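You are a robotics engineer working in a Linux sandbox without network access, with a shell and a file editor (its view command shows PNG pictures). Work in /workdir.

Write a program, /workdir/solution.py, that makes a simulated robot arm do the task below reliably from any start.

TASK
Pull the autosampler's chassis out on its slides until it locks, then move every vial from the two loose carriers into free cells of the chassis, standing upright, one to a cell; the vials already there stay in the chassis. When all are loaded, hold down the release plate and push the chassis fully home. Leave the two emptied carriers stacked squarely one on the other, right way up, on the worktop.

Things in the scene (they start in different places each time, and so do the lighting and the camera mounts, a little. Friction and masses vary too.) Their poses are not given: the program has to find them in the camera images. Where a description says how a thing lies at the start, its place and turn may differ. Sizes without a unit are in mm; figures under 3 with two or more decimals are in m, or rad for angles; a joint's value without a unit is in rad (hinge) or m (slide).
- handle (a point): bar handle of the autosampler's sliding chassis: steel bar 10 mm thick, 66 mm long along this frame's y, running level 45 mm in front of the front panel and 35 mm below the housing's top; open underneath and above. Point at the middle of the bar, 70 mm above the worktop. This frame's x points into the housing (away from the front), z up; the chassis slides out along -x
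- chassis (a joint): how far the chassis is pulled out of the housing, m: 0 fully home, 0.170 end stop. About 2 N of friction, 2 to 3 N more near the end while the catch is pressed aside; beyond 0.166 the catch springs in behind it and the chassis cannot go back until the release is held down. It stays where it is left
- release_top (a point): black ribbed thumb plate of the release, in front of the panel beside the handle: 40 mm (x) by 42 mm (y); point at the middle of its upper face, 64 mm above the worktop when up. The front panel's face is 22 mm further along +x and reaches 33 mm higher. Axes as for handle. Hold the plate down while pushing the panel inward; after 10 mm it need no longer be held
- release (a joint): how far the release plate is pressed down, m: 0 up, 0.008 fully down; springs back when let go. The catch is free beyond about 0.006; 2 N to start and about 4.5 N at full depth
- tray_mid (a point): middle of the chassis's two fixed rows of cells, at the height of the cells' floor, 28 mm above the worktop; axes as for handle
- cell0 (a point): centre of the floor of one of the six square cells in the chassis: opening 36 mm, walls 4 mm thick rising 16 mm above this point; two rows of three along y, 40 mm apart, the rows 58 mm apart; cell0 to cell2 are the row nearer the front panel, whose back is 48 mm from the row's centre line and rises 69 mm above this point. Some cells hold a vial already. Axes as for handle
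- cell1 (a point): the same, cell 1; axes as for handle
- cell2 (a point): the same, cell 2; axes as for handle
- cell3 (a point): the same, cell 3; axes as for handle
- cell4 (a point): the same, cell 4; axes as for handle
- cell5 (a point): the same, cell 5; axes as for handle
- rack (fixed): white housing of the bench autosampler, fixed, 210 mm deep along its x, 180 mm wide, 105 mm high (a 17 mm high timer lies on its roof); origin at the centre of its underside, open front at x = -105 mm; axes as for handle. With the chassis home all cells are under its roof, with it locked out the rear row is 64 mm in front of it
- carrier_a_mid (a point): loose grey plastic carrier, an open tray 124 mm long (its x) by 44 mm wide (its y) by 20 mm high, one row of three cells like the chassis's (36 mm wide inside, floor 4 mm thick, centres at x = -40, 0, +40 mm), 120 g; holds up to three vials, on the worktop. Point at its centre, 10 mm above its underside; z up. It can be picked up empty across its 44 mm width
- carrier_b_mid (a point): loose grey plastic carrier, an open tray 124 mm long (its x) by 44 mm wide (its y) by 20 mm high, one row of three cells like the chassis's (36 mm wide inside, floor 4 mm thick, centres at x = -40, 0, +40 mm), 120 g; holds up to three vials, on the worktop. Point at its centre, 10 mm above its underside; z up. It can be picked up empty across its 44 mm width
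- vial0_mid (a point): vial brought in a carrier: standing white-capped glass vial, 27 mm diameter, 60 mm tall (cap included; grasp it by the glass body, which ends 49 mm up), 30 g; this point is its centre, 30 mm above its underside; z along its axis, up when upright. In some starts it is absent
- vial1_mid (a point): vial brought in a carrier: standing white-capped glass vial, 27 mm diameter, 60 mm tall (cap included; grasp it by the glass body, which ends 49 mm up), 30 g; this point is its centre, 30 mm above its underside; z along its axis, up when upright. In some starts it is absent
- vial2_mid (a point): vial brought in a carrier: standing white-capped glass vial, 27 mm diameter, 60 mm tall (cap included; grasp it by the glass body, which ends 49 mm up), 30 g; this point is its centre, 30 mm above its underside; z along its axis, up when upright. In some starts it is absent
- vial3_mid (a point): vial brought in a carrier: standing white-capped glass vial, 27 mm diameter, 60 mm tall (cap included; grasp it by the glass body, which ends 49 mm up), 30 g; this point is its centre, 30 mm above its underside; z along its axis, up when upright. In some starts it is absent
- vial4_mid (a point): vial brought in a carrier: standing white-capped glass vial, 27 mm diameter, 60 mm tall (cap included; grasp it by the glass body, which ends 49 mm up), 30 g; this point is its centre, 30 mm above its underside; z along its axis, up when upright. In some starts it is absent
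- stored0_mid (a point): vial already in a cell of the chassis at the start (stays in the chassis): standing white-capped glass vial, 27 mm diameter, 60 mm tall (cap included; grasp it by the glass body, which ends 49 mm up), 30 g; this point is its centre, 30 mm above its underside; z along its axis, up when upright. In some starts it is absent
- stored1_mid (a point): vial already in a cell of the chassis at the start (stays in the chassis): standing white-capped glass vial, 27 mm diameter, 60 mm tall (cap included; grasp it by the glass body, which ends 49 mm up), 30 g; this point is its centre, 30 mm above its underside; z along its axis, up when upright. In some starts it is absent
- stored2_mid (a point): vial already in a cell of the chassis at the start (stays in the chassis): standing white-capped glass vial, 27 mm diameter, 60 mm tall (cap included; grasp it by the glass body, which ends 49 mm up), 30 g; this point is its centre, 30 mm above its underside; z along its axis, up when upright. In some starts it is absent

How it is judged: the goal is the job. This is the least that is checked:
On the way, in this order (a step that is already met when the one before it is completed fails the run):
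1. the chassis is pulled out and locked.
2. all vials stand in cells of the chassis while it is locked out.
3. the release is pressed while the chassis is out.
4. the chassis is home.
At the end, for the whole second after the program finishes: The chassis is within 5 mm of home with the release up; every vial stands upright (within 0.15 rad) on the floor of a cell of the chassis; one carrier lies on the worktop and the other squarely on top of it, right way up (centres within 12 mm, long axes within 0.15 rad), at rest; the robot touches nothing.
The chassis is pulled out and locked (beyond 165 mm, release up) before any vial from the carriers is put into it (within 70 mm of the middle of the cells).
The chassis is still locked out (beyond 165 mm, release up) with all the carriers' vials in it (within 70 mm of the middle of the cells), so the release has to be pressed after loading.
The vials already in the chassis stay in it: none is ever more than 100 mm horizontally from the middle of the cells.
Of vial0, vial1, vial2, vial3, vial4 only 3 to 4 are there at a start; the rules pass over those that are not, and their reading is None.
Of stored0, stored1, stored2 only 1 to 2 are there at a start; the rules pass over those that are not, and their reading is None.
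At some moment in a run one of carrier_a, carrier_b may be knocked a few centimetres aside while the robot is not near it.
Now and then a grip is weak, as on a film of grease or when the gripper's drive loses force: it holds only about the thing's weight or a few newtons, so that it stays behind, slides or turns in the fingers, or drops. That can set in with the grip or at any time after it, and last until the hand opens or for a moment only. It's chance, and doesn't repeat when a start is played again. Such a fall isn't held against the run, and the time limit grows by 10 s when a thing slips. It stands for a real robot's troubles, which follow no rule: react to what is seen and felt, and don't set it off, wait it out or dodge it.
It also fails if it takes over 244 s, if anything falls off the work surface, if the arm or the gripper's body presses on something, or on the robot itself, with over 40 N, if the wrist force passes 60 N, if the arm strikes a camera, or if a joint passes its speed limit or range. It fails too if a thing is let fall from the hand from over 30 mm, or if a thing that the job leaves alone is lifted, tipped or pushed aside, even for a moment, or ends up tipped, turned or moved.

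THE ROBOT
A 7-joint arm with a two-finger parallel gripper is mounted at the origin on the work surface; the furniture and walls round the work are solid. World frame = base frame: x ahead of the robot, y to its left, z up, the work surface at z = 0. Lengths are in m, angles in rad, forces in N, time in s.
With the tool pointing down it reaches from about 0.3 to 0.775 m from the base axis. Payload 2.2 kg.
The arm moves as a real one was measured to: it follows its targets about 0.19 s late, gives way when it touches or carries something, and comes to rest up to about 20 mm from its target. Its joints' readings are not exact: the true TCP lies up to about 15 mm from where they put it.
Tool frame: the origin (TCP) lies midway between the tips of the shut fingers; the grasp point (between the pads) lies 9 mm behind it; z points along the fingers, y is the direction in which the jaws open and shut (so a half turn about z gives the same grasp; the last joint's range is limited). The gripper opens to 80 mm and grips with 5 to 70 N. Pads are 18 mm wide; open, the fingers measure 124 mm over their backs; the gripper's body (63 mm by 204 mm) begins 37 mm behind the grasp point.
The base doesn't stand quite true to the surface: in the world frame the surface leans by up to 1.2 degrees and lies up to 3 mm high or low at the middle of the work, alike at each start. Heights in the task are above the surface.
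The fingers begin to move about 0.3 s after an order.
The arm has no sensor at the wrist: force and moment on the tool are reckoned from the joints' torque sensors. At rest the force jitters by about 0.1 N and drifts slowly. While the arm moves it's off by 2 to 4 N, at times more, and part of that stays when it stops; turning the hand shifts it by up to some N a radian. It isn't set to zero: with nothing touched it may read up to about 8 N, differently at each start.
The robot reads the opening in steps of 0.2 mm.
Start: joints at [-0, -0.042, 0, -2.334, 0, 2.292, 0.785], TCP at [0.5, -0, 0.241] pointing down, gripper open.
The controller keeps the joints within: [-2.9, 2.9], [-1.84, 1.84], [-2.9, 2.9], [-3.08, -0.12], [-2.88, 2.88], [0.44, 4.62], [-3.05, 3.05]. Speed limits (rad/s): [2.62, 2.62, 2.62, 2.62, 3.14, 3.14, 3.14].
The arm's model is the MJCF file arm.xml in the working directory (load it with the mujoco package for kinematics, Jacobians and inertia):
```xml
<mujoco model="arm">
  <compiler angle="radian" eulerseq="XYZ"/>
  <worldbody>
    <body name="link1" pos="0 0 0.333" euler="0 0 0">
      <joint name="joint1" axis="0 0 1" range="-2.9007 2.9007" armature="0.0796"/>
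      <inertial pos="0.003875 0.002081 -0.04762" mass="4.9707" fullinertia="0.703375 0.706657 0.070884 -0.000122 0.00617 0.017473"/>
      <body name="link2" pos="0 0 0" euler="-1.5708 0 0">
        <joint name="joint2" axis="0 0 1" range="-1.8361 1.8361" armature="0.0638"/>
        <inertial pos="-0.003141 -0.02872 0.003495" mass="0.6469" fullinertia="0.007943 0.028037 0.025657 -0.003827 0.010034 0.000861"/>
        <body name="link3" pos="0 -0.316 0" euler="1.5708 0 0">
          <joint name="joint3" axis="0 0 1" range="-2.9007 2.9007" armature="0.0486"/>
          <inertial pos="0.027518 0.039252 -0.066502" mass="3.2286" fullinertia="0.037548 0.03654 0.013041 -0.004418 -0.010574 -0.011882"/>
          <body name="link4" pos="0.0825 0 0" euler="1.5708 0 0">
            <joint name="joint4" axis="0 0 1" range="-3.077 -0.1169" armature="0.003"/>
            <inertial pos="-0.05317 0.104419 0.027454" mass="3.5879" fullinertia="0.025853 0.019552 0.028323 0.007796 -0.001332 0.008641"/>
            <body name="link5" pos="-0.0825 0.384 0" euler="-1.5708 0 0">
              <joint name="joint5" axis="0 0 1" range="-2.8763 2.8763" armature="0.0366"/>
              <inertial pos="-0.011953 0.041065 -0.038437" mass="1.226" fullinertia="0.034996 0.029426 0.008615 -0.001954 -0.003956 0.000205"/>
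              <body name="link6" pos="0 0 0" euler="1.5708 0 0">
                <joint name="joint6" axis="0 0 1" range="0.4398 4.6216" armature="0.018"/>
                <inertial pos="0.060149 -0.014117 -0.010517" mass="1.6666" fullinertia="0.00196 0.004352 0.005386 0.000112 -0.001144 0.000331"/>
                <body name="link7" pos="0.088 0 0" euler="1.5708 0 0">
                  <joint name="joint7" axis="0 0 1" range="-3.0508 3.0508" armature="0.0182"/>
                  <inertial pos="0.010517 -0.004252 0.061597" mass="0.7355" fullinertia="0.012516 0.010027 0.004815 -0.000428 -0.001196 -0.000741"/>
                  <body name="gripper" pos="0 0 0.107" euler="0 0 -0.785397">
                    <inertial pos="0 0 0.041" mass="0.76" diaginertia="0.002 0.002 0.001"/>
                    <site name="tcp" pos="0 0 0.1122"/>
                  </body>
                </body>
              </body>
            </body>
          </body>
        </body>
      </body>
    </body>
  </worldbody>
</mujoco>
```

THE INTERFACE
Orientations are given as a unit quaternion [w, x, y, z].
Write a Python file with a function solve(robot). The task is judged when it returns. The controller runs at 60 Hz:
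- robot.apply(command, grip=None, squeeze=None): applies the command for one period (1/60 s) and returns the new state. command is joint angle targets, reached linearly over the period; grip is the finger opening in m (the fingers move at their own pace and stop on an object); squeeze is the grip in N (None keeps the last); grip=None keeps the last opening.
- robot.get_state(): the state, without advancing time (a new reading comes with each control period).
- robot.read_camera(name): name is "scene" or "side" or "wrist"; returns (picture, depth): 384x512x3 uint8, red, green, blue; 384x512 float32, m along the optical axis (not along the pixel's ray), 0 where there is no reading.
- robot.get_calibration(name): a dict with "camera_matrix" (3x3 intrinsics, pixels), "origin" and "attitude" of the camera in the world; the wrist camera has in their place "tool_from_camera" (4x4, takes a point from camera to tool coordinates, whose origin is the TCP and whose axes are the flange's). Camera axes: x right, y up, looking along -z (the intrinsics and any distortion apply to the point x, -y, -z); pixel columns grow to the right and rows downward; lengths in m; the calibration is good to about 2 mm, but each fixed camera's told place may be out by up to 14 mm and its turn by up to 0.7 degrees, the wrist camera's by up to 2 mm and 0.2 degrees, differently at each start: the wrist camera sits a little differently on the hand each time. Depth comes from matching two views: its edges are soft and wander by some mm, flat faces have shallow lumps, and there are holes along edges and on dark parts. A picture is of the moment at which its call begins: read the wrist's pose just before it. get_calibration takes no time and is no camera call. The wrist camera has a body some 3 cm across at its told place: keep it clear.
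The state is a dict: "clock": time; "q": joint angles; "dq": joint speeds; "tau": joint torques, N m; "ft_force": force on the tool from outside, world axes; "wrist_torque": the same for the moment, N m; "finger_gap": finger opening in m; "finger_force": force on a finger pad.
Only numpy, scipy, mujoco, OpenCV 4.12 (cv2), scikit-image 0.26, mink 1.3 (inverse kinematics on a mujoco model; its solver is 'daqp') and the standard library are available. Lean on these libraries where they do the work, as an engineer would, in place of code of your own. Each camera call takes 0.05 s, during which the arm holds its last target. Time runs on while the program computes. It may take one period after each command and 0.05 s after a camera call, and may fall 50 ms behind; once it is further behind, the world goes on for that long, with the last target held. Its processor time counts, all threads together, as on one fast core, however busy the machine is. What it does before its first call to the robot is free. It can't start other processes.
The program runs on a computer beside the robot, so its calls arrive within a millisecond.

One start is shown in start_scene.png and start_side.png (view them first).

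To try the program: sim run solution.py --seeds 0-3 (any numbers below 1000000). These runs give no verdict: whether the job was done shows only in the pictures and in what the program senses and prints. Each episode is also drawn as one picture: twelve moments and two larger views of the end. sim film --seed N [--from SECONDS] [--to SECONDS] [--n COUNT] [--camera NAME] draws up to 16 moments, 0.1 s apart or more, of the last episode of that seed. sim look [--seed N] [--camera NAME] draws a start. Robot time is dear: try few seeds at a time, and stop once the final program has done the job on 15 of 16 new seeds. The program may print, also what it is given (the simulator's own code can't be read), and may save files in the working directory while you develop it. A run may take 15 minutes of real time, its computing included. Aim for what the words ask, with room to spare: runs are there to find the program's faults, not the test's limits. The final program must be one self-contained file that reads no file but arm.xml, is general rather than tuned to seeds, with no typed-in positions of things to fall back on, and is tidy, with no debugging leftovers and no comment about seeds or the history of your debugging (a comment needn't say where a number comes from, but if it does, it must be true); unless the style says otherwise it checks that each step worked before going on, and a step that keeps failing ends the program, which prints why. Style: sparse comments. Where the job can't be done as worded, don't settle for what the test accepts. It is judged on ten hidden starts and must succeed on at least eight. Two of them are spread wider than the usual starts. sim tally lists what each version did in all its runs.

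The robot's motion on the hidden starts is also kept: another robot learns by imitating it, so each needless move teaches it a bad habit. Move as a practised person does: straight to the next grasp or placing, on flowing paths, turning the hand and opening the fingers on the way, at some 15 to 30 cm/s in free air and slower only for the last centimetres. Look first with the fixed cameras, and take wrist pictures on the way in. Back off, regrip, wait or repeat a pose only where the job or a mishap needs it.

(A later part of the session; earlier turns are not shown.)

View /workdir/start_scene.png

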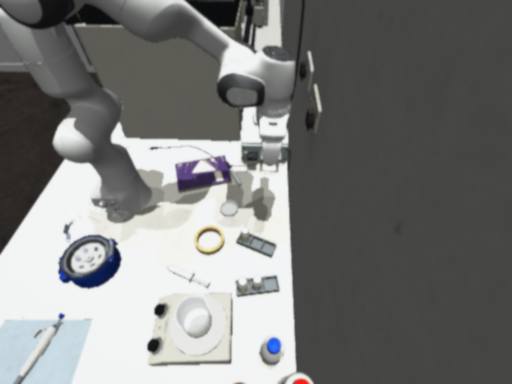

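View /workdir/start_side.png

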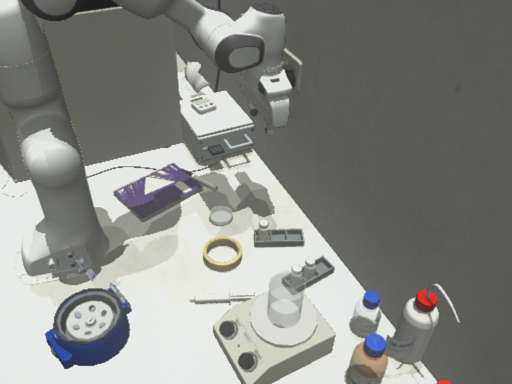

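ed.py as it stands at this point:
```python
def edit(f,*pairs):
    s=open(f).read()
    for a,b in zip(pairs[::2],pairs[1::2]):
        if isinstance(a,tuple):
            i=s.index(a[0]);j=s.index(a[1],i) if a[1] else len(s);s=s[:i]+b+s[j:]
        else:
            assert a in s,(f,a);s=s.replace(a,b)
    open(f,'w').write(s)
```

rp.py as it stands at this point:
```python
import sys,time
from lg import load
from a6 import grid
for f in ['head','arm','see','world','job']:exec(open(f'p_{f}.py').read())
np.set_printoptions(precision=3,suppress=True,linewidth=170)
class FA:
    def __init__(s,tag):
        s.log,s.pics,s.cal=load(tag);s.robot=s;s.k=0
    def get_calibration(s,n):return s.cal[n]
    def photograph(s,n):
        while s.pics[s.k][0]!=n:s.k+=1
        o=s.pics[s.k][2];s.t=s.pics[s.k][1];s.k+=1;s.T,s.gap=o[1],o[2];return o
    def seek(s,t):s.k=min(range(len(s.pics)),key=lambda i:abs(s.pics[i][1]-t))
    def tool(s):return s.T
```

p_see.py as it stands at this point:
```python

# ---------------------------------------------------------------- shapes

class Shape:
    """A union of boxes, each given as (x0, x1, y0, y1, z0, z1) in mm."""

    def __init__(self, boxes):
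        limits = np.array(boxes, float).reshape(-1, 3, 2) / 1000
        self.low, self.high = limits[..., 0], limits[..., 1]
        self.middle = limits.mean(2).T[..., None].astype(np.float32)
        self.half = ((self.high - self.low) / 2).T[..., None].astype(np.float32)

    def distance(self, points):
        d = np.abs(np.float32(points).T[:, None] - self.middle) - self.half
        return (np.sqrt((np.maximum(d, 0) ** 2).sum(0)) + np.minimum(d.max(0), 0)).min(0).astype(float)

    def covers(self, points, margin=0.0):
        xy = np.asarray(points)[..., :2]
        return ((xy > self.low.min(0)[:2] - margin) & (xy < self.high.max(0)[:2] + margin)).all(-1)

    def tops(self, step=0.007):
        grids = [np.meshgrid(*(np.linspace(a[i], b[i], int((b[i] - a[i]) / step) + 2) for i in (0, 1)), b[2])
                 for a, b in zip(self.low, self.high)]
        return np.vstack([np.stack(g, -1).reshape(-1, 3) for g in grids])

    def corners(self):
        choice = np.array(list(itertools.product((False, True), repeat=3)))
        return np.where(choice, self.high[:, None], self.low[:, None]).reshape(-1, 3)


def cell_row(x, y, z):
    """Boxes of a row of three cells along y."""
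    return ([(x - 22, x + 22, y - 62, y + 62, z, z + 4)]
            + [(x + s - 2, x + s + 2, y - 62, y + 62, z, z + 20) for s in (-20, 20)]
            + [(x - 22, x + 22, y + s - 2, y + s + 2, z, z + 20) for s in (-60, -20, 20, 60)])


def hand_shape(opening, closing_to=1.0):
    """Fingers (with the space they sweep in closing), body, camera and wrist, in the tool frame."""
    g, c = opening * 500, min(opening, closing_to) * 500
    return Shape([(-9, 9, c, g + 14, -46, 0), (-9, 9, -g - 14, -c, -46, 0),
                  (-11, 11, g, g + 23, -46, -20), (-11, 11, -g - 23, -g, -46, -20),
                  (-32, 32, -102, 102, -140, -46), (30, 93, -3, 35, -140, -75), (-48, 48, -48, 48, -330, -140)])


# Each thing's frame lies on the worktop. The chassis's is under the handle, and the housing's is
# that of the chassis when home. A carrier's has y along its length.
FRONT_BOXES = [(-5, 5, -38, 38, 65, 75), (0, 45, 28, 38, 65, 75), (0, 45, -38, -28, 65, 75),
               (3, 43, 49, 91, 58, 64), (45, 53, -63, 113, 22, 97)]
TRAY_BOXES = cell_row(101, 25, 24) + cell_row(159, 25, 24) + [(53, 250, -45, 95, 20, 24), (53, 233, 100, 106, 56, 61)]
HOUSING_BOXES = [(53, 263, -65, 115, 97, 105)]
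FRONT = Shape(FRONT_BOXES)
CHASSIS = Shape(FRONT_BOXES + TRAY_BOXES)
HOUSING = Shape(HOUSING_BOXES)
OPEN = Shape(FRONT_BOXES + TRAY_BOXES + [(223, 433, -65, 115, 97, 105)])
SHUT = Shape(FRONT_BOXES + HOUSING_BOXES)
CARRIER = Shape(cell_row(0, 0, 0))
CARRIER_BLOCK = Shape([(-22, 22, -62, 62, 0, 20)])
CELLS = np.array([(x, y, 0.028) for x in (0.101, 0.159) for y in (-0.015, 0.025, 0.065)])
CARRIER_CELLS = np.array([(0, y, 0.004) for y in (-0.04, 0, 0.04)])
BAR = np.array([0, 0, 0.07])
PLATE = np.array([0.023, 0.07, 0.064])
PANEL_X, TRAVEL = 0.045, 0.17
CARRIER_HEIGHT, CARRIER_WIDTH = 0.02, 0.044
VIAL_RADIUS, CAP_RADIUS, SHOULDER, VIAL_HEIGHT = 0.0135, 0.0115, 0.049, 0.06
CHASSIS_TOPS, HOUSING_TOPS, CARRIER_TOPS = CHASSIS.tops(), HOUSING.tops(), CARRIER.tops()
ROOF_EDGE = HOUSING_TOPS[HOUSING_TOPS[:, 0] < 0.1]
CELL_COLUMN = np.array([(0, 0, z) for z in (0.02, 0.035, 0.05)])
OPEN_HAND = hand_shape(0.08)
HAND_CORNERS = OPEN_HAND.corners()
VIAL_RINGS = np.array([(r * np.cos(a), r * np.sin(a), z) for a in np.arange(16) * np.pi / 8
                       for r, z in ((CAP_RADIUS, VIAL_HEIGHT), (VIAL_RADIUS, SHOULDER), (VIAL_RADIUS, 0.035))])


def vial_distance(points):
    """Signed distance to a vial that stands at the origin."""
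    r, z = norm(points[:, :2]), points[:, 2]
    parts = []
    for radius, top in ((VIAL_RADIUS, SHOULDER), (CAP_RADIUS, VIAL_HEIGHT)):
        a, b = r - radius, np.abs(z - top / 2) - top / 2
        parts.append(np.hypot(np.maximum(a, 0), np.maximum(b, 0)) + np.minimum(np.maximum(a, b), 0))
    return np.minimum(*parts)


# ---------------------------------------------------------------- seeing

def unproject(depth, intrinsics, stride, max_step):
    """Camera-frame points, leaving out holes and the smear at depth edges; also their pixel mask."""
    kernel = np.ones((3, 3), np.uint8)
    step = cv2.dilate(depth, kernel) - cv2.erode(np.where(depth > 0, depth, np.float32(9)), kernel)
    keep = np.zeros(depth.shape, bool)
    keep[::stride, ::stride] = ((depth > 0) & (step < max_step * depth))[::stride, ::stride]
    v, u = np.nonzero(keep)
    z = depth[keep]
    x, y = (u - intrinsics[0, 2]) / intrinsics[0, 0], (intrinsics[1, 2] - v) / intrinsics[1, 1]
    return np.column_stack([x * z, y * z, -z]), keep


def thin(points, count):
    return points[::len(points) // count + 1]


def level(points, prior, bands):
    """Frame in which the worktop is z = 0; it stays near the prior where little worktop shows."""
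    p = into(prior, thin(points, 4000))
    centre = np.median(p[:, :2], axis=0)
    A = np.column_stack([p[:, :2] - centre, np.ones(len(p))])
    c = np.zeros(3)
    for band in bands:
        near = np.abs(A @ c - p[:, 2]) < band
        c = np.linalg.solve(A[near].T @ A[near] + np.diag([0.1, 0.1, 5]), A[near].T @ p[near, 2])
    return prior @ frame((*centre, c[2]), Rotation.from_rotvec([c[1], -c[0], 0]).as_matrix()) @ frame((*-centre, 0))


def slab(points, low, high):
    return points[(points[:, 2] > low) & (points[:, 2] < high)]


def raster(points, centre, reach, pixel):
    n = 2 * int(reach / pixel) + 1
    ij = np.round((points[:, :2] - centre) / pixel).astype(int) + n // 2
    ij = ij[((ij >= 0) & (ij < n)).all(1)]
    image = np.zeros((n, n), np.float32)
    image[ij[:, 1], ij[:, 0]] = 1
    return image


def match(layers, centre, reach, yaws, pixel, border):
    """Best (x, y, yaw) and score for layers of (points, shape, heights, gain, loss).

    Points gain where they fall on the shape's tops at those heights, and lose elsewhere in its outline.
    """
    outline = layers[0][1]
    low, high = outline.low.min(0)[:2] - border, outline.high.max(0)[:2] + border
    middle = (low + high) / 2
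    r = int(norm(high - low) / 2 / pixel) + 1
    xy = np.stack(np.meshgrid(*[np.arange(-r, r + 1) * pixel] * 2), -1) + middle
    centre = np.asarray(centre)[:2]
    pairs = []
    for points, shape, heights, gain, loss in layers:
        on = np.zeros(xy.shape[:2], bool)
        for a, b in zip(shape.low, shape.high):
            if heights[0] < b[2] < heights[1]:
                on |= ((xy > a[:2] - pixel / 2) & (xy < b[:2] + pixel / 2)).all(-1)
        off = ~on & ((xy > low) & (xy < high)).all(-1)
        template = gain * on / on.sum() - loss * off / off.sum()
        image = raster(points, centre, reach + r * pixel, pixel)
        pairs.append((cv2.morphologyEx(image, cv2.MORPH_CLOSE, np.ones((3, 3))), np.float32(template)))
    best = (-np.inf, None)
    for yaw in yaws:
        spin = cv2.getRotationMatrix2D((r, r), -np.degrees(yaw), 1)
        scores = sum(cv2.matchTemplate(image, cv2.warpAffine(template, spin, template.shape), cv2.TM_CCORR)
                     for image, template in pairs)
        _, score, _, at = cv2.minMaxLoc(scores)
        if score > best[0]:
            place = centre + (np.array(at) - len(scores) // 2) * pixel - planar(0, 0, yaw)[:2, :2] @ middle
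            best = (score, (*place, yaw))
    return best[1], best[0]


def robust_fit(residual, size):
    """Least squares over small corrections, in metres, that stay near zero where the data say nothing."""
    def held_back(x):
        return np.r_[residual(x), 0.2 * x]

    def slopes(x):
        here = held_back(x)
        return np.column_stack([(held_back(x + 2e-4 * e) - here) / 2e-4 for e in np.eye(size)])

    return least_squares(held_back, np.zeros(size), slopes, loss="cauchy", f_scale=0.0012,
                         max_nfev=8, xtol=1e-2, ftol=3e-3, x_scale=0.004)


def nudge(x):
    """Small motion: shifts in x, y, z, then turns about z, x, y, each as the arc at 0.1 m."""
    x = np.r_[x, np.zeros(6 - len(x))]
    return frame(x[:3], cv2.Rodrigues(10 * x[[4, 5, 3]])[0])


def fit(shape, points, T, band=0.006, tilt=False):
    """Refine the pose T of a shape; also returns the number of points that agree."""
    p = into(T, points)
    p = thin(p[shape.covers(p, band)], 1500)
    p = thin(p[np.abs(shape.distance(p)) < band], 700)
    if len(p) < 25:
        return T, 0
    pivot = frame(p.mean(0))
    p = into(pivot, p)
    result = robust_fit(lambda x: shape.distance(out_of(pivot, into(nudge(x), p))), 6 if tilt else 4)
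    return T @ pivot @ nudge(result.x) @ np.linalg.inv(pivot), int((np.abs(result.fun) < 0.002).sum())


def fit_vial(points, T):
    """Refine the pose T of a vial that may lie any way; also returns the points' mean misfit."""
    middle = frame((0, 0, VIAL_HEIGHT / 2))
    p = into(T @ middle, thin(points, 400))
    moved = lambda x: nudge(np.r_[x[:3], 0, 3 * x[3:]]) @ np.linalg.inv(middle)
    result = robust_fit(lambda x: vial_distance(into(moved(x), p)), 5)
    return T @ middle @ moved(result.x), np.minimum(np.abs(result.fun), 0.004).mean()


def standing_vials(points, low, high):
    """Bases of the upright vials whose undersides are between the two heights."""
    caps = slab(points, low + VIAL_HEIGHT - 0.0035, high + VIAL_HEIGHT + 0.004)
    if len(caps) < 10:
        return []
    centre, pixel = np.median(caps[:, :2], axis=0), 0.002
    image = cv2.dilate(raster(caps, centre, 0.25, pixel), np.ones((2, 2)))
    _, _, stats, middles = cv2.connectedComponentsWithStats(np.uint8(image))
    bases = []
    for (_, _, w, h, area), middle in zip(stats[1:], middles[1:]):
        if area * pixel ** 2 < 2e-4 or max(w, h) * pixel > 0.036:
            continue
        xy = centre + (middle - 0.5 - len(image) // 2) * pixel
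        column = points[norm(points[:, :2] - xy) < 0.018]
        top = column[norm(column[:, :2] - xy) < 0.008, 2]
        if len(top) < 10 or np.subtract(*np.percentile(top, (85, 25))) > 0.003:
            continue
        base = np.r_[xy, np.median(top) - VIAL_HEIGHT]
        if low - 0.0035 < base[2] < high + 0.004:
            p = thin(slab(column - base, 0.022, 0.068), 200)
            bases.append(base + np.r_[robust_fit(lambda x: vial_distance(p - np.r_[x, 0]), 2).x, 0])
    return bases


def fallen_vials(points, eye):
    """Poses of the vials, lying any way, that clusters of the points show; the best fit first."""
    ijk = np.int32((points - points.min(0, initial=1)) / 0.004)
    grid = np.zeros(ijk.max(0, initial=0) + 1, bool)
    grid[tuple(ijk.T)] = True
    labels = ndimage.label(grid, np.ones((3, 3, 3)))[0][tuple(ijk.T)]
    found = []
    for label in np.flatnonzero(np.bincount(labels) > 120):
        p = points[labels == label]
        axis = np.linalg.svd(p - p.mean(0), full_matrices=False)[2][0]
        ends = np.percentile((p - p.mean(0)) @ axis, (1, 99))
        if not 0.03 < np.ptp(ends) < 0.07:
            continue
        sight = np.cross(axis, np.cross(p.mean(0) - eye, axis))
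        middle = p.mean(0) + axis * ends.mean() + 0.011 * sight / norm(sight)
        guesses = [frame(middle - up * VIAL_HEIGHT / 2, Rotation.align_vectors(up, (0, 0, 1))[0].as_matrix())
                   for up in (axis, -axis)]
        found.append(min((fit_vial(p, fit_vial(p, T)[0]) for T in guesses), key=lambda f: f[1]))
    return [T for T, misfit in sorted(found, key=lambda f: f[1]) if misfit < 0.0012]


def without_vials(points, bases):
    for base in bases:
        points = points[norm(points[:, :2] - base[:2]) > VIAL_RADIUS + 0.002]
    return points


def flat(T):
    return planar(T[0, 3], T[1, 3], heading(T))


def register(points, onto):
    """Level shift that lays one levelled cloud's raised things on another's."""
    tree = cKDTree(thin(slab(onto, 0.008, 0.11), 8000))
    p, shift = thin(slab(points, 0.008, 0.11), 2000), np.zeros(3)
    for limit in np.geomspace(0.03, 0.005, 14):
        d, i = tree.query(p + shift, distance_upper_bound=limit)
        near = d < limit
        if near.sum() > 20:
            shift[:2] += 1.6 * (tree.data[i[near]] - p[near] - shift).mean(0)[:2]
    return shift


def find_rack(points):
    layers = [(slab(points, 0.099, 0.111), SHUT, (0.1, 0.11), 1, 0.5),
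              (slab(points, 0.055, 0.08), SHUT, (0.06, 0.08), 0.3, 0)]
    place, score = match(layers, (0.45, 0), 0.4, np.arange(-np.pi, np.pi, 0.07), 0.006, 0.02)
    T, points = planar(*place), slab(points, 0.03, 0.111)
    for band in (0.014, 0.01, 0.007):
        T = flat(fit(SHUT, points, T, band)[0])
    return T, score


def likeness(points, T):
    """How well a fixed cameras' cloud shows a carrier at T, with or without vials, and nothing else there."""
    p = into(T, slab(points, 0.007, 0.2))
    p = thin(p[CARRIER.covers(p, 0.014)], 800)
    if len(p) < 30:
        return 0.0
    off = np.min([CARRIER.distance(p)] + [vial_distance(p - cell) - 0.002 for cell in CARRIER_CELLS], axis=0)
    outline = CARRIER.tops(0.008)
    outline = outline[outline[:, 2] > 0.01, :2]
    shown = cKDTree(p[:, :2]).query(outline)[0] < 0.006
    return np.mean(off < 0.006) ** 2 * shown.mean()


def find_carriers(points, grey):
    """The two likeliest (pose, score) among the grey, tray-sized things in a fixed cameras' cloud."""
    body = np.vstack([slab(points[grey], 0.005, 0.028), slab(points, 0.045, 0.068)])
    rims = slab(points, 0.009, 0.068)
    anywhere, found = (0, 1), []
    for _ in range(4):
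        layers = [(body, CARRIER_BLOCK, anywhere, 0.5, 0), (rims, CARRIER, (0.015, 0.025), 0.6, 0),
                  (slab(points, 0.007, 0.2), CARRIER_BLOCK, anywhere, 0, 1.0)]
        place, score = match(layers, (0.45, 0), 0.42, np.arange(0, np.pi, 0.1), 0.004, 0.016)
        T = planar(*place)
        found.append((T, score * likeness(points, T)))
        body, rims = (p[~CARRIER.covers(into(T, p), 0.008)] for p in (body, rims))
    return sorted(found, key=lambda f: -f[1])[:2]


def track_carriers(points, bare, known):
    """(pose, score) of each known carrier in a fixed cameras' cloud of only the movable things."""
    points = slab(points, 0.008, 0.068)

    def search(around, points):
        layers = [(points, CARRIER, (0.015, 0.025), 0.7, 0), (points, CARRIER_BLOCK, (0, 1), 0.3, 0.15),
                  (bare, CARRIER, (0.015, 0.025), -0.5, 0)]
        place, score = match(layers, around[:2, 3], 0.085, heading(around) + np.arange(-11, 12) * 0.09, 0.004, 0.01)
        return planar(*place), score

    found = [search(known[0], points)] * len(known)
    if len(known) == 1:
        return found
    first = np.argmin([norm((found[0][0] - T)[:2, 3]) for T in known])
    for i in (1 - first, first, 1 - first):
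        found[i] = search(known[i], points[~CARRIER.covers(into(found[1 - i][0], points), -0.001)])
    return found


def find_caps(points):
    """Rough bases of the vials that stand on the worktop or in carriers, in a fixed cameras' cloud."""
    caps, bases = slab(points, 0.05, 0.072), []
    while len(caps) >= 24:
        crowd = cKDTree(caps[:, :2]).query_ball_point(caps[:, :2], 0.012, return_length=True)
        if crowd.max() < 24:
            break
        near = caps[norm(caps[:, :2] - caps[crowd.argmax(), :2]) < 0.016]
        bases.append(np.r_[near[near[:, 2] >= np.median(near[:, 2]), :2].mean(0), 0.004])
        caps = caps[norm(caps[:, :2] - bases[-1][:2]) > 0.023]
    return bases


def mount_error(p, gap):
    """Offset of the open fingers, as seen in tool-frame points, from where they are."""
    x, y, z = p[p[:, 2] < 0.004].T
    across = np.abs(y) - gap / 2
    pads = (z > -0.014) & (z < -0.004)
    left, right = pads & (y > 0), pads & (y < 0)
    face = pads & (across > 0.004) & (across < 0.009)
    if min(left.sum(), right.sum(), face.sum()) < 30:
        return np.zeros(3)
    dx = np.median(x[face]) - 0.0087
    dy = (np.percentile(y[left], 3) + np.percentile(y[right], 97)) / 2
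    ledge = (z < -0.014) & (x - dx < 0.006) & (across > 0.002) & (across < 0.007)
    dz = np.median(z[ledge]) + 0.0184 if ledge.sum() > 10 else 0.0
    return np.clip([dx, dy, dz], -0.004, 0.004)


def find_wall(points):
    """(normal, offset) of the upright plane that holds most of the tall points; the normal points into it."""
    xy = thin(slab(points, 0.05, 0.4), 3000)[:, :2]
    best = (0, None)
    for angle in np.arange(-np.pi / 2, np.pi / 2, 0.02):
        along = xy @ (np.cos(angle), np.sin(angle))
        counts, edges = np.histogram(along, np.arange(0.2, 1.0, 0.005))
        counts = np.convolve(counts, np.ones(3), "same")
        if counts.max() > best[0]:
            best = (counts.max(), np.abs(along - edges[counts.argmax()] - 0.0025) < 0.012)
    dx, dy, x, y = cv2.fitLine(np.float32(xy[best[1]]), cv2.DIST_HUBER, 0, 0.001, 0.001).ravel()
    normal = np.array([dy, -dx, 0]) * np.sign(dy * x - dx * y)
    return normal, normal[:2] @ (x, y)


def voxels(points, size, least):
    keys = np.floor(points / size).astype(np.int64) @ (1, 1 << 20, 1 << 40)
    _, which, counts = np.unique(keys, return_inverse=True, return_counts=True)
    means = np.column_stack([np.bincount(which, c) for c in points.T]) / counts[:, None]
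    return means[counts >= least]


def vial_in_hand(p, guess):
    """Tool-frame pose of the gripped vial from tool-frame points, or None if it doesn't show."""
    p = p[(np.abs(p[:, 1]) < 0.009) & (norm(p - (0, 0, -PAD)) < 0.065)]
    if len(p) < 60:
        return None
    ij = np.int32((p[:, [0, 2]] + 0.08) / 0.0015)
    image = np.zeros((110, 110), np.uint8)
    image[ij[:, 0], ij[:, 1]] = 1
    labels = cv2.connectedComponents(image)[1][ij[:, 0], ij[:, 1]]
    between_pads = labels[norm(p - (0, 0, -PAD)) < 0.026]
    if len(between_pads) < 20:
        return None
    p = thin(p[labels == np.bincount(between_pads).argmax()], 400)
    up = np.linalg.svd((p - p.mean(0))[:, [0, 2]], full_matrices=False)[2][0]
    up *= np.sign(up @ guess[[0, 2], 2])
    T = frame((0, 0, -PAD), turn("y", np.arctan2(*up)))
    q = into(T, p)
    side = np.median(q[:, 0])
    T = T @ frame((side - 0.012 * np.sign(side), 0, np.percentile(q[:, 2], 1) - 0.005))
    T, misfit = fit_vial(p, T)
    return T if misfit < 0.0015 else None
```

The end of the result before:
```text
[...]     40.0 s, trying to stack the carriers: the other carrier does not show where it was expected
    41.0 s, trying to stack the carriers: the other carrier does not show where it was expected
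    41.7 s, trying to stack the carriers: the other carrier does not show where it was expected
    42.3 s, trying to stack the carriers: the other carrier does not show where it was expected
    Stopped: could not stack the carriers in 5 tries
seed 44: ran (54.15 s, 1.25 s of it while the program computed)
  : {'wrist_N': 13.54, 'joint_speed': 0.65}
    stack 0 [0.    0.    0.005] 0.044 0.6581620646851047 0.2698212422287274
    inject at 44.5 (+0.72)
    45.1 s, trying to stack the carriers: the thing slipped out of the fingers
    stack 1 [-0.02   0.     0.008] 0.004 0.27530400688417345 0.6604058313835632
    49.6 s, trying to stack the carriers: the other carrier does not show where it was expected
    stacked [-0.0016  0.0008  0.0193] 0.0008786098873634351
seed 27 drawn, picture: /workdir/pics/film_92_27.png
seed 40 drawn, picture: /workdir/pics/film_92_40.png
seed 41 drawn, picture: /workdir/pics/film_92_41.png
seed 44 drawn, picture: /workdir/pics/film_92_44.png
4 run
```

```bash
cd /workdir && awk '$1>33' data/ev_41.txt | cut -c1-170; echo; awk '$1>40' data/ev_40.txt | cut -c1-170; echo;  awk '$1>44' data/ev_44.txt | cut -c1-170; python lg.py 41 33 45; cp pics/w.png pics/w41.png; python lg.py 40 41 55; cp pics/w.png pics/w40.png; python lg.py 44 44 55
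```

View /workdir/pics/w41.png

View /workdir/pics/w40.png

```text
 33.10 rescan           54ms carriers [461.3, -109.2, 5.6] 1.979 [451.2, -290.9, 8.7] 1.558 vials 
 34.30 glance           23ms 
 34.37 note_carrier     16ms True1[453.7, -290.4, 9.4] 1.556[  0.26 612.     1.  ]
 36.32 rescan           77ms carriers [461.3, -109.2, 5.6] 1.979 [461.7, -278.4, 10.4] 1.286 vials 
 34.72 recover         285ms 
 36.45 plan_stack       18ms 
 36.83 glance           11ms 
 36.90 note_carrier     28ms False1[461.7, -278.4, 10.4] 1.286[  0.27 517.     0.67]
 36.90 note_carrier     32ms True1[451.7, -293.6, 8.5] 1.567[  0.49 598.     0.97]
 36.90 note_carrier      4ms False0[461.3, -109.2, 5.6] 1.979[0. 0. 0.]
 36.90 plan_stack       34ms 
 38.08 glance           10ms 
 38.14 note_carrier     20ms True1[450.8, -292.7, 9.1] 1.570[  0.44 453.     0.67]
 38.66 rescan           54ms carriers [461.3, -109.2, 5.6] 1.979 [450.8, -292.7, 9.1] 1.570 vials 
 38.14 close           148ms None gap 0.0037 f 35.0 lag [-0.1, -0.2, 0.7]
 39.91 glance           24ms 
 39.98 note_carrier     16ms False0[461.3, -109.2, 5.6] 1.979[  0.03 272.     0.95]
 39.98 note_carrier     32ms False0[461.3, -109.2, 5.6] 1.979[  0.03 278.     0.97]
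 40.85 rescan           58ms carriers [457.2, -73.1, 5.9] 1.979 [450.8, -292.7, 9.1] 1.570 vials 
 39.98 recover         183ms 
 40.98 glance           22ms 
 41.05 note_carrier     18ms False0[457.2, -73.1, 5.9] 1.979[  0.06 395.     0.53]
 41.05 note_carrier     36ms False0[457.2, -73.1, 5.9] 1.979[  0.1  538.     0.61]
 41.48 rescan           50ms carriers [457.2, -73.1, 5.9] 1.979 [450.8, -292.7, 9.1] 1.570 vials 
 41.05 recover         101ms 
 41.62 glance           18ms 
 41.68 note_carrier     20ms False0[457.2, -73.1, 5.9] 1.979[  0.05 397.     0.53]
 41.68 note_carrier     36ms False0[457.2, -73.1, 5.9] 1.979[  0.1 543.    0.6]
 42.11 rescan           56ms carriers [457.2, -73.1, 5.9] 1.979 [450.8, -292.7, 9.1] 1.570 vials 
 41.68 recover         106ms 
 42.24 glance           19ms 
 42.31 note_carrier     23ms False0[457.2, -73.1, 5.9] 1.979[  0.06 396.     0.53]
 42.31 note_carrier     36ms False0[457.2, -73.1, 5.9] 1.979[  0.11 277.     0.61]
 42.74 rescan           50ms carriers [457.2, -73.1, 5.9] 1.979 [450.8, -292.7, 9.1] 1.570 vials 
 42.31 recover         103ms 

 40.48 rescan           56ms carriers [491.4, -228.1, 8.6] 1.280 [458.2, -355.2, 9.8] 1.407 vials 
 41.46 glance           25ms 
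 41.52 note_carrier     20ms True1[461.9, -353.5, 11.3] 1.396[  0.19 542.     1.  ]
 42.09 rescan           76ms carriers [491.4, -228.1, 8.6] 1.280 [461.9, -353.5, 11.3] 1.396 vials 
 41.96 recover          96ms 
 42.23 plan_stack       12ms 
 42.63 glance           10ms 
 42.70 note_carrier     28ms False1[461.9, -353.5, 11.3] 1.396[  0.28 537.     0.43]
 42.70 note_carrier     36ms True1[494.3, -361.5, 15.4] 1.385[  0.3  310.     0.48]
 42.70 note_carrier      4ms False0[491.4, -228.1, 8.6] 1.280[0. 0. 0.]
 42.70 plan_stack        8ms 
 43.33 glance           12ms 
 43.39 note_carrier     24ms False1[494.3, -361.5, 15.4] 1.385[  0.28 326.     0.49]
 43.91 rescan           47ms carriers [491.4, -228.1, 8.6] 1.280 [494.3, -361.5, 15.4] 1.385 vials 
 43.39 close           141ms None gap 0.0447 f 33.9 lag [0.4, -1.0, 1.0]
 44.94 glance           24ms 
 45.01 note_carrier      4ms False0[491.4, -228.1, 8.6] 1.280[0. 0. 0.]
 45.01 note_carrier     20ms False0[491.4, -228.1, 8.6] 1.280[0. 0. 0.]
 45.83 rescan           52ms carriers [491.4, -228.1, 8.6] 1.280 [494.3, -361.5, 15.4] 1.385 vials 
 45.01 recover         162ms 
 45.96 glance           20ms 
 46.02 note_carrier      4ms False0[491.4, -228.1, 8.6] 1.280[0. 0. 0.]
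 48.06 glance            9ms 
 48.12 note_carrier     20ms False1[494.3, -361.5, 15.4] 1.385[0. 0. 0.]
 48.88 rescan           72ms carriers [471.3, -216.1, 9.3] 1.010 [466.4, -349.6, 11.5] 1.386 vials 
 48.12 recover         160ms 
 49.01 plan_stack       20ms 
 49.36 glance           12ms 
 49.42 note_carrier     16ms True0[459.7, -223.5, 8.0] 1.091[  0.67 490.     0.99]
 49.42 note_carrier     20ms True1[464.1, -355.5, 12.1] 1.359[  0.4  652.     0.98]
 49.42 plan_stack        8ms 
 49.99 glance           11ms 
 50.06 note_carrier     20ms True0[458.9, -222.6, 7.7] 1.090[  0.73 582.     1.  ]
 50.59 rescan           51ms carriers [458.9, -222.6, 7.7] 1.090 [464.1, -355.5, 12.1] 1.359 vials 
 50.06 close           147ms None gap 0.0438 f 35.0 lag [-0.2, -0.7, 0.8]
 51.58 glance           22ms 
 51.64 note_carrier     20ms True1[461.5, -354.8, 11.1] 1.365[  0.18 476.     1.  ]
 53.26 glance           15ms 
 53.33 note_carrier     28ms True0[461.7, -356.8, 30.1] 1.367[  0.7  638.     0.96]

 44.92 glance           13ms 
 44.98 note_carrier     24ms True1[473.8, -263.5, 9.7] 1.850[  0.36 481.     1.  ]
 46.67 rescan           97ms carriers [501.5, -90.8, 6.9] 2.231 [473.8, -263.5, 9.7] 1.850 vials 
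 45.12 recover         313ms 
 46.80 plan_stack       12ms 
 47.13 glance            9ms 
 47.20 note_carrier     20ms True1[471.0, -265.5, 8.6] 1.846[  0.72 496.     0.99]
 47.20 note_carrier      4ms False0[501.5, -90.8, 6.9] 2.231[0. 0. 0.]
 47.20 plan_stack       24ms 
 47.75 glance           10ms 
 47.82 note_carrier     20ms True1[470.2, -264.4, 8.4] 1.851[  0.75 560.     1.  ]
 48.33 rescan           64ms carriers [501.5, -90.8, 6.9] 2.231 [470.2, -264.4, 8.4] 1.851 vials 
 47.82 close           154ms None gap 0.0037 f 35.0 lag [0.2, 0.3, 0.4]
 49.55 glance           19ms 
 49.62 note_carrier      4ms False0[501.5, -90.8, 6.9] 2.231[0. 0. 0.]
 49.62 note_carrier     40ms False0[501.5, -90.8, 6.9] 2.231[  0.12 589.     0.98]
 50.43 rescan           72ms carriers [501.5, -174.8, 9.5] 2.141 [470.2, -264.4, 8.4] 1.851 vials 
 49.62 recover         171ms 
 50.92 glance           22ms 
 50.98 note_carrier     12ms True0[488.2, -191.2, 8.5] 2.026[  0.63 494.     0.99]
 52.70 glance            9ms 
 52.77 note_carrier     28ms True1[487.7, -192.5, 27.7] 2.027[  0.7 654.    1. ]
```

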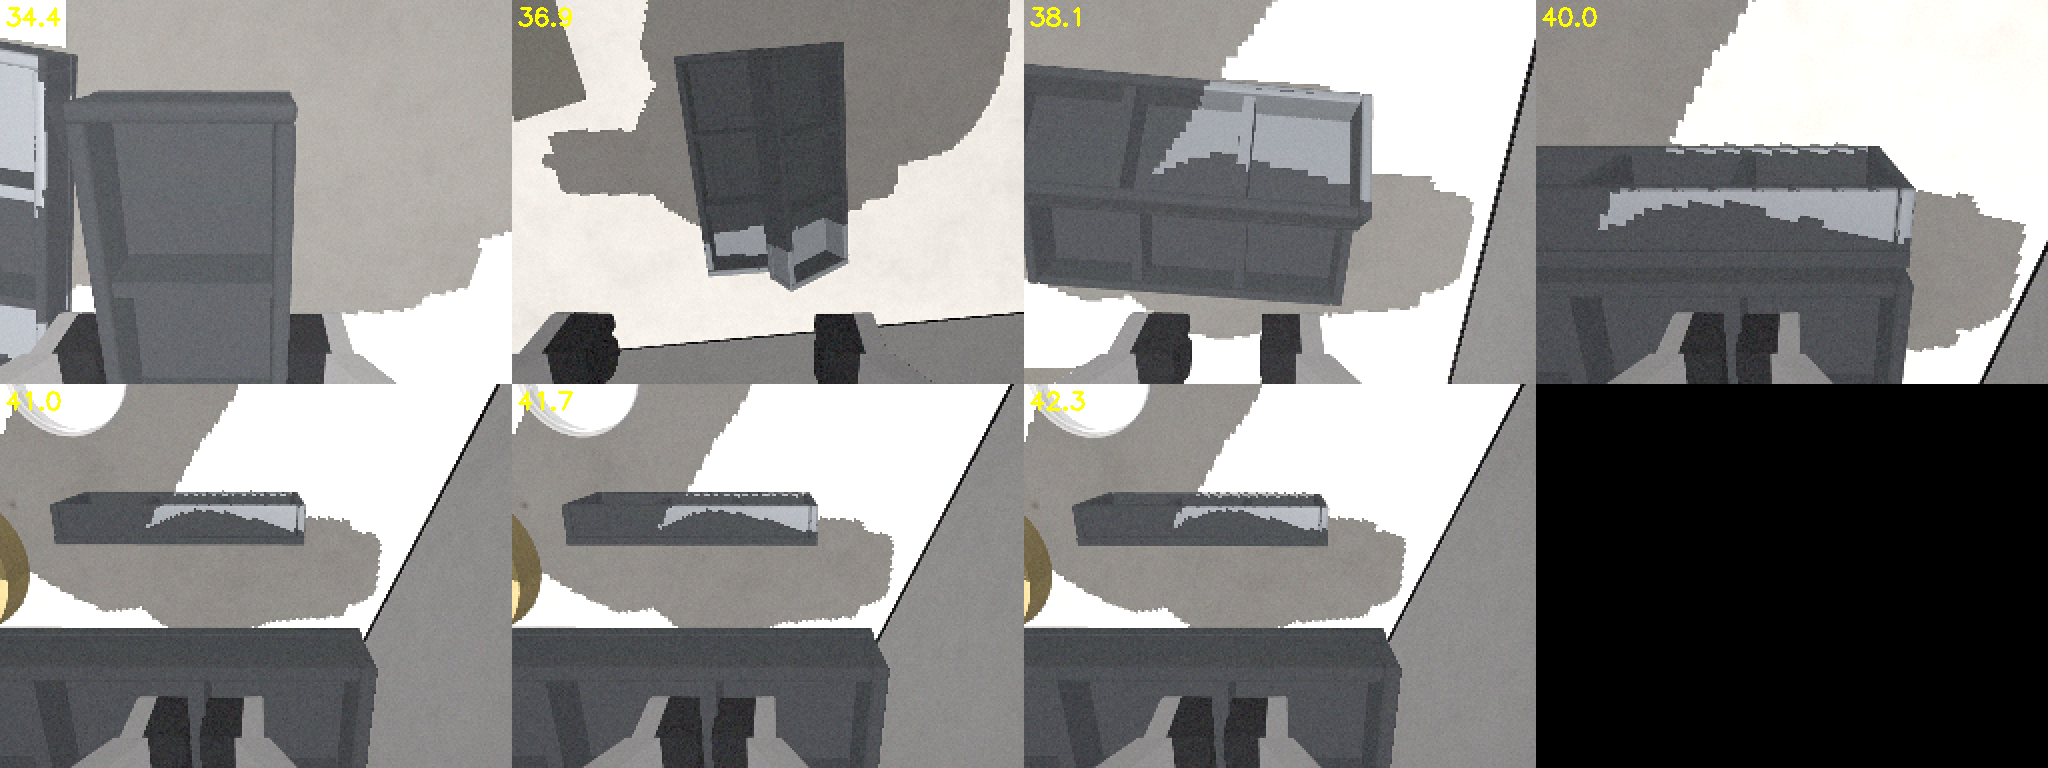

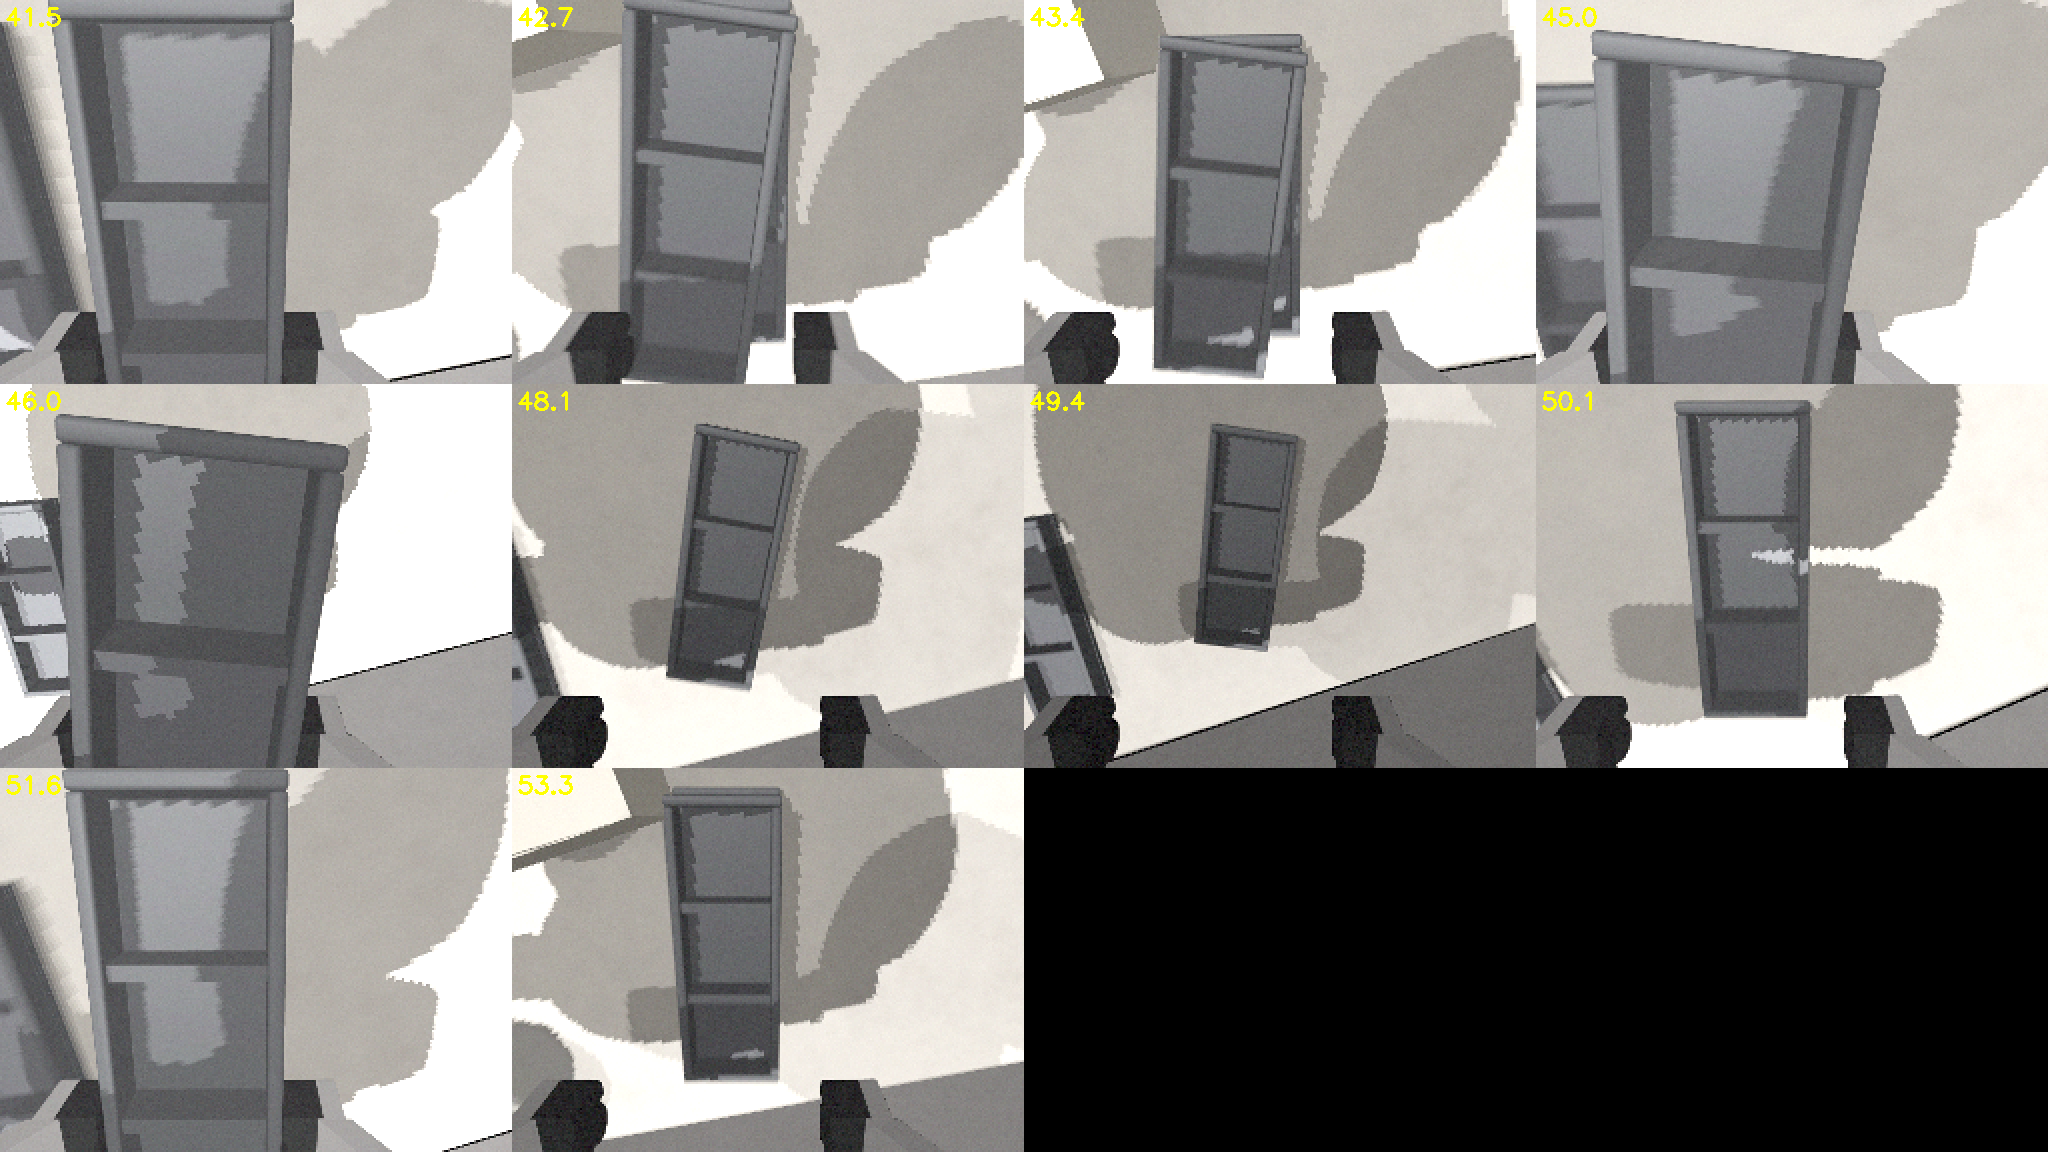

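```bash
cd /workdir && python - <<'E'
from ed import edit
edit('p_see.py',
("def fallen_vials","        sight = "),
'''def clusters(points, least):
    """The connected groups of more than so many points."""
    ijk = np.int32((points - points.min(0, initial=1)) / 0.004)
    grid = np.zeros(ijk.max(0, initial=0) + 1, bool)
    grid[tuple(ijk.T)] = True
    labels = ndimage.label(grid, np.ones((3, 3, 3)))[0][tuple(ijk.T)]
    return [points[labels == label] for label in np.flatnonzero(np.bincount(labels) > least)]


def long_axis(points):
    return np.linalg.svd(points - points.mean(0), full_matrices=False)[2][0]


def fallen_vials(points, eye):
    """Poses of the vials, lying any way, that clusters of the points show; the best fit first."""
    found = []
    for p in clusters(points, 120):
        axis = long_axis(p)
        ends = np.percentile((p - p.mean(0)) @ axis, (1, 99))
        if not 0.03 < np.ptp(ends) < 0.07:
            continue
''',
"    up = np.linalg.svd((p - p.mean(0))[:, [0, 2]], full_matrices=False)[2][0]\n","    up = long_axis(p[:, [0, 2]])\n",
"def without_vials",'''def fallen_carrier(points):
    """Pose of the carrier, level, leaning or on its side, that the points show; None if they show none."""
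    groups = clusters(points, 300)
    if not groups:
        return None
    middle = max(groups, key=len).mean(0)
    p = thin(np.vstack([g for g in groups if norm(g.mean(0) - middle) < 0.07]), 400)
    R = Rotation.align_vectors([long_axis(p), (0, 0, 1)], [(0, 1, 0), (0, 0, 1)], (np.inf, 1))[0].as_matrix()
    fits = []
    for roll in (0, -0.5, 0.5, -np.pi / 2, np.pi / 2):
        T = frame(rotation=R @ turn("y", roll))
        low, high = np.percentile(into(T, p), (1, 99), axis=0)
        for y in (low[1] + 0.062, high[1] - 0.062):
            guess = T @ frame(((low[0] + high[0]) / 2, y, high[2] - CARRIER_HEIGHT))
            for band in (0.012, 0.008, 0.005):
                guess, agreeing = fit(CARRIER, p, guess, band, tilt=True)
            fits.append((guess, agreeing))
    T, agreeing = max(fits, key=lambda f: f[1])
    return T if agreeing > 0.8 * len(p) else None


def without_vials''')
E
cat > t57.py <<'E'
from rp import *
for tag,t,low in [(41,36.9,(453.7,-290.4,9.4,1.556)),(41,38.1,(453.7,-290.4,9.4,1.556)),(40,42.7,(461.9,-353.5,11.3,1.396)),(40,43.4,(461.9,-353.5,11.3,1.396)),(44,47.2,(473.8,-263.5,9.7,1.85)),(40,49.4,(464,-355,11,1.36)),(41,41.05,None),(40,53.3,(461.5,-354.8,11.1,1.365))]:
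    fa=FA(tag);b=Bench(fa);fa.seek(t);v=b.glance()
    p=slab(v.points,.006,.07);w=out_of(v.worktop,p)
    k=(b.fixtures.query(into(b.frame,w))[0]>.007)&~SHUT.covers(into(b.chassis,w),.01)
    if t>40 and tag==41:k&=p[:,2]<.05
    if low:k&=CARRIER_BLOCK.distance(into(planar(low[0]/1e3,low[1]/1e3,low[3],low[2]/1e3),w))>.005
    t0=time.time();T=fallen_carrier(p[k]);t0=time.time()-t0
    print(tag,t,k.sum(),None if T is None else ((v.worktop@T)[:3,3],T[2,3],heading(v.worktop@T),T[:3,2],np.mean(abs(CARRIER.distance(into(T,p[k])))<.002)),t0)
E
python t57.py
```

```text
41 36.9 5811 (array([ 0.452, -0.258,  0.024]), np.float64(0.01597497822170947), np.float64(-1.5959902952258962), array([0.002, 0.572, 0.82 ]), np.float64(0.750989502667355)) 0.36316895484924316
41 38.1 9449 (array([ 0.451, -0.258,  0.024]), np.float64(0.01602625798538514), np.float64(-1.5905921134591527), array([0.004, 0.596, 0.803]), np.float64(0.9847602920944015)) 0.34342074394226074
40 42.7 6508 (array([ 0.459, -0.361,  0.041]), np.float64(0.03086702501317517), np.float64(-1.8646800221448712), array([ 0.109, -0.091,  0.99 ]), np.float64(0.8915181315304241)) 0.3473241329193115
40 43.4 5677 None 0.33174991607666016
44 47.2 4280 (array([ 0.484, -0.193,  0.007]), np.float64(-0.00021555595068908917), np.float64(1.9894179778417618), array([-0.008,  0.006,  1.   ]), np.float64(0.5329439252336449)) 0.30987024307250977
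40 49.4 2618 (array([ 0.46 , -0.224,  0.008]), np.float64(-0.00031876568577948045), np.float64(-2.0509883528772637), array([0.006, 0.002, 1.   ]), np.float64(0.5557677616501145)) 0.27788805961608887
41 41.05 3755 (array([ 0.451, -0.104,  0.028]), np.float64(0.02192579172714029), np.float64(2.6077009271038483), array([-0.364,  0.931,  0.008]), np.float64(0.6231691078561917)) 0.3013787269592285
40 53.3 3812 (array([ 0.457, -0.354,  0.04 ]), np.float64(0.03043652300414986), np.float64(-1.7691195081086877), array([ 0.071, -0.23 ,  0.971]), np.float64(0.7174711437565582)) 0.3264493942260742
```

```bash
cd /workdir && cat > t58.py <<'E'
from rp import *
for tag,t,low in [(40,53.3,(461.5,-354.8,11.1,1.365)),(40,43.4,(461.9,-353.5,11.3,1.396))]:
    fa=FA(tag);b=Bench(fa);fa.seek(t);v=b.glance()
    p=slab(v.points,.006,.07);w=out_of(v.worktop,p)
    k=(b.fixtures.query(into(b.frame,w))[0]>.007)&~SHUT.covers(into(b.chassis,w),.01)
    k&=CARRIER_BLOCK.distance(into(planar(low[0]/1e3,low[1]/1e3,low[3],low[2]/1e3),w))>.005
    p=p[k];print(np.histogram(p[:,2],np.arange(0,.07,.004))[0])
    for g in clusters(p,100):print(len(g),g.mean(0),g.min(0),g.max(0),long_axis(g))
E
python t58.py
```

```text
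[   0   47   52   66   76  111  488  375  417 1391  497   71   62   50   44   44   20]
3163 [ 0.457 -0.363  0.037] [ 0.385 -0.39   0.007] [ 0.525 -0.325  0.069] [ 0.992 -0.103 -0.076]
624 [ 0.499 -0.467  0.027] [ 0.486 -0.484  0.006] [ 0.525 -0.462  0.055] [0.25  0.235 0.939]
[   0    8   30   30   28  140  674  584  664 2125  805   83   94   96  104  122   84]
5639 [ 0.452 -0.366  0.037] [ 0.382 -0.399  0.009] [ 0.524 -0.323  0.069] [ 0.982 -0.165 -0.093]
```

```bash
cd /workdir && sed -i 's/low, high = np.percentile(into(T, p), (1, 99), axis=0)/low, high = np.percentile(into(T, p), ((2, 98)), axis=0)/; s/((2, 98))/(3, 97)/' p_see.py && sed -i 's/slab(v.points,.006,.07)/slab(v.points,.006,.046)/' t57.py && python t57.py
```

```text
41 36.9 5446 (array([ 0.452, -0.258,  0.024]), np.float64(0.01601272727173125), np.float64(-1.5958513745425318), array([0.002, 0.576, 0.817]), np.float64(0.8004039662137349)) 0.365093469619751
41 38.1 9449 (array([ 0.451, -0.258,  0.024]), np.float64(0.016036605701870443), np.float64(-1.5906409942199982), array([0.004, 0.597, 0.802]), np.float64(0.9847602920944015)) 0.33614540100097656
40 42.7 6201 (array([ 0.46 , -0.361,  0.031]), np.float64(0.020152376415151864), np.float64(-1.8765371369763117), array([-0.   ,  0.003,  1.   ]), np.float64(0.9721012739880664)) 0.3338491916656494
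40 43.4 5131 (array([ 0.456, -0.356,  0.04 ]), np.float64(0.030183790134740728), np.float64(-1.852690404125808), array([ 0.004, -0.305,  0.952]), np.float64(0.8742935100370298)) 0.2786128520965576
44 47.2 3750 (array([ 0.484, -0.193,  0.007]), np.float64(-0.00021645508102707822), np.float64(1.989390232377376), array([-0.008,  0.006,  1.   ]), np.float64(0.6082666666666666)) 0.2871978282928467
40 49.4 2588 (array([ 0.46 , -0.224,  0.008]), np.float64(-0.00032439306728027084), np.float64(-2.0509799097247345), array([0.006, 0.002, 1.   ]), np.float64(0.5622102009273571)) 0.24966073036193848
41 41.05 3651 (array([ 0.449, -0.105,  0.027]), np.float64(0.021781972904260247), np.float64(2.9167719471048557), array([-0.366,  0.93 ,  0.022]), np.float64(0.6422897836209258)) 0.3374900817871094
40 53.3 3557 (array([ 0.458, -0.356,  0.033]), np.float64(0.022662316143956945), np.float64(-1.7582614048497613), array([ 0.036, -0.035,  0.999]), np.float64(0.7641270733764408)) 0.2900886535644531
```

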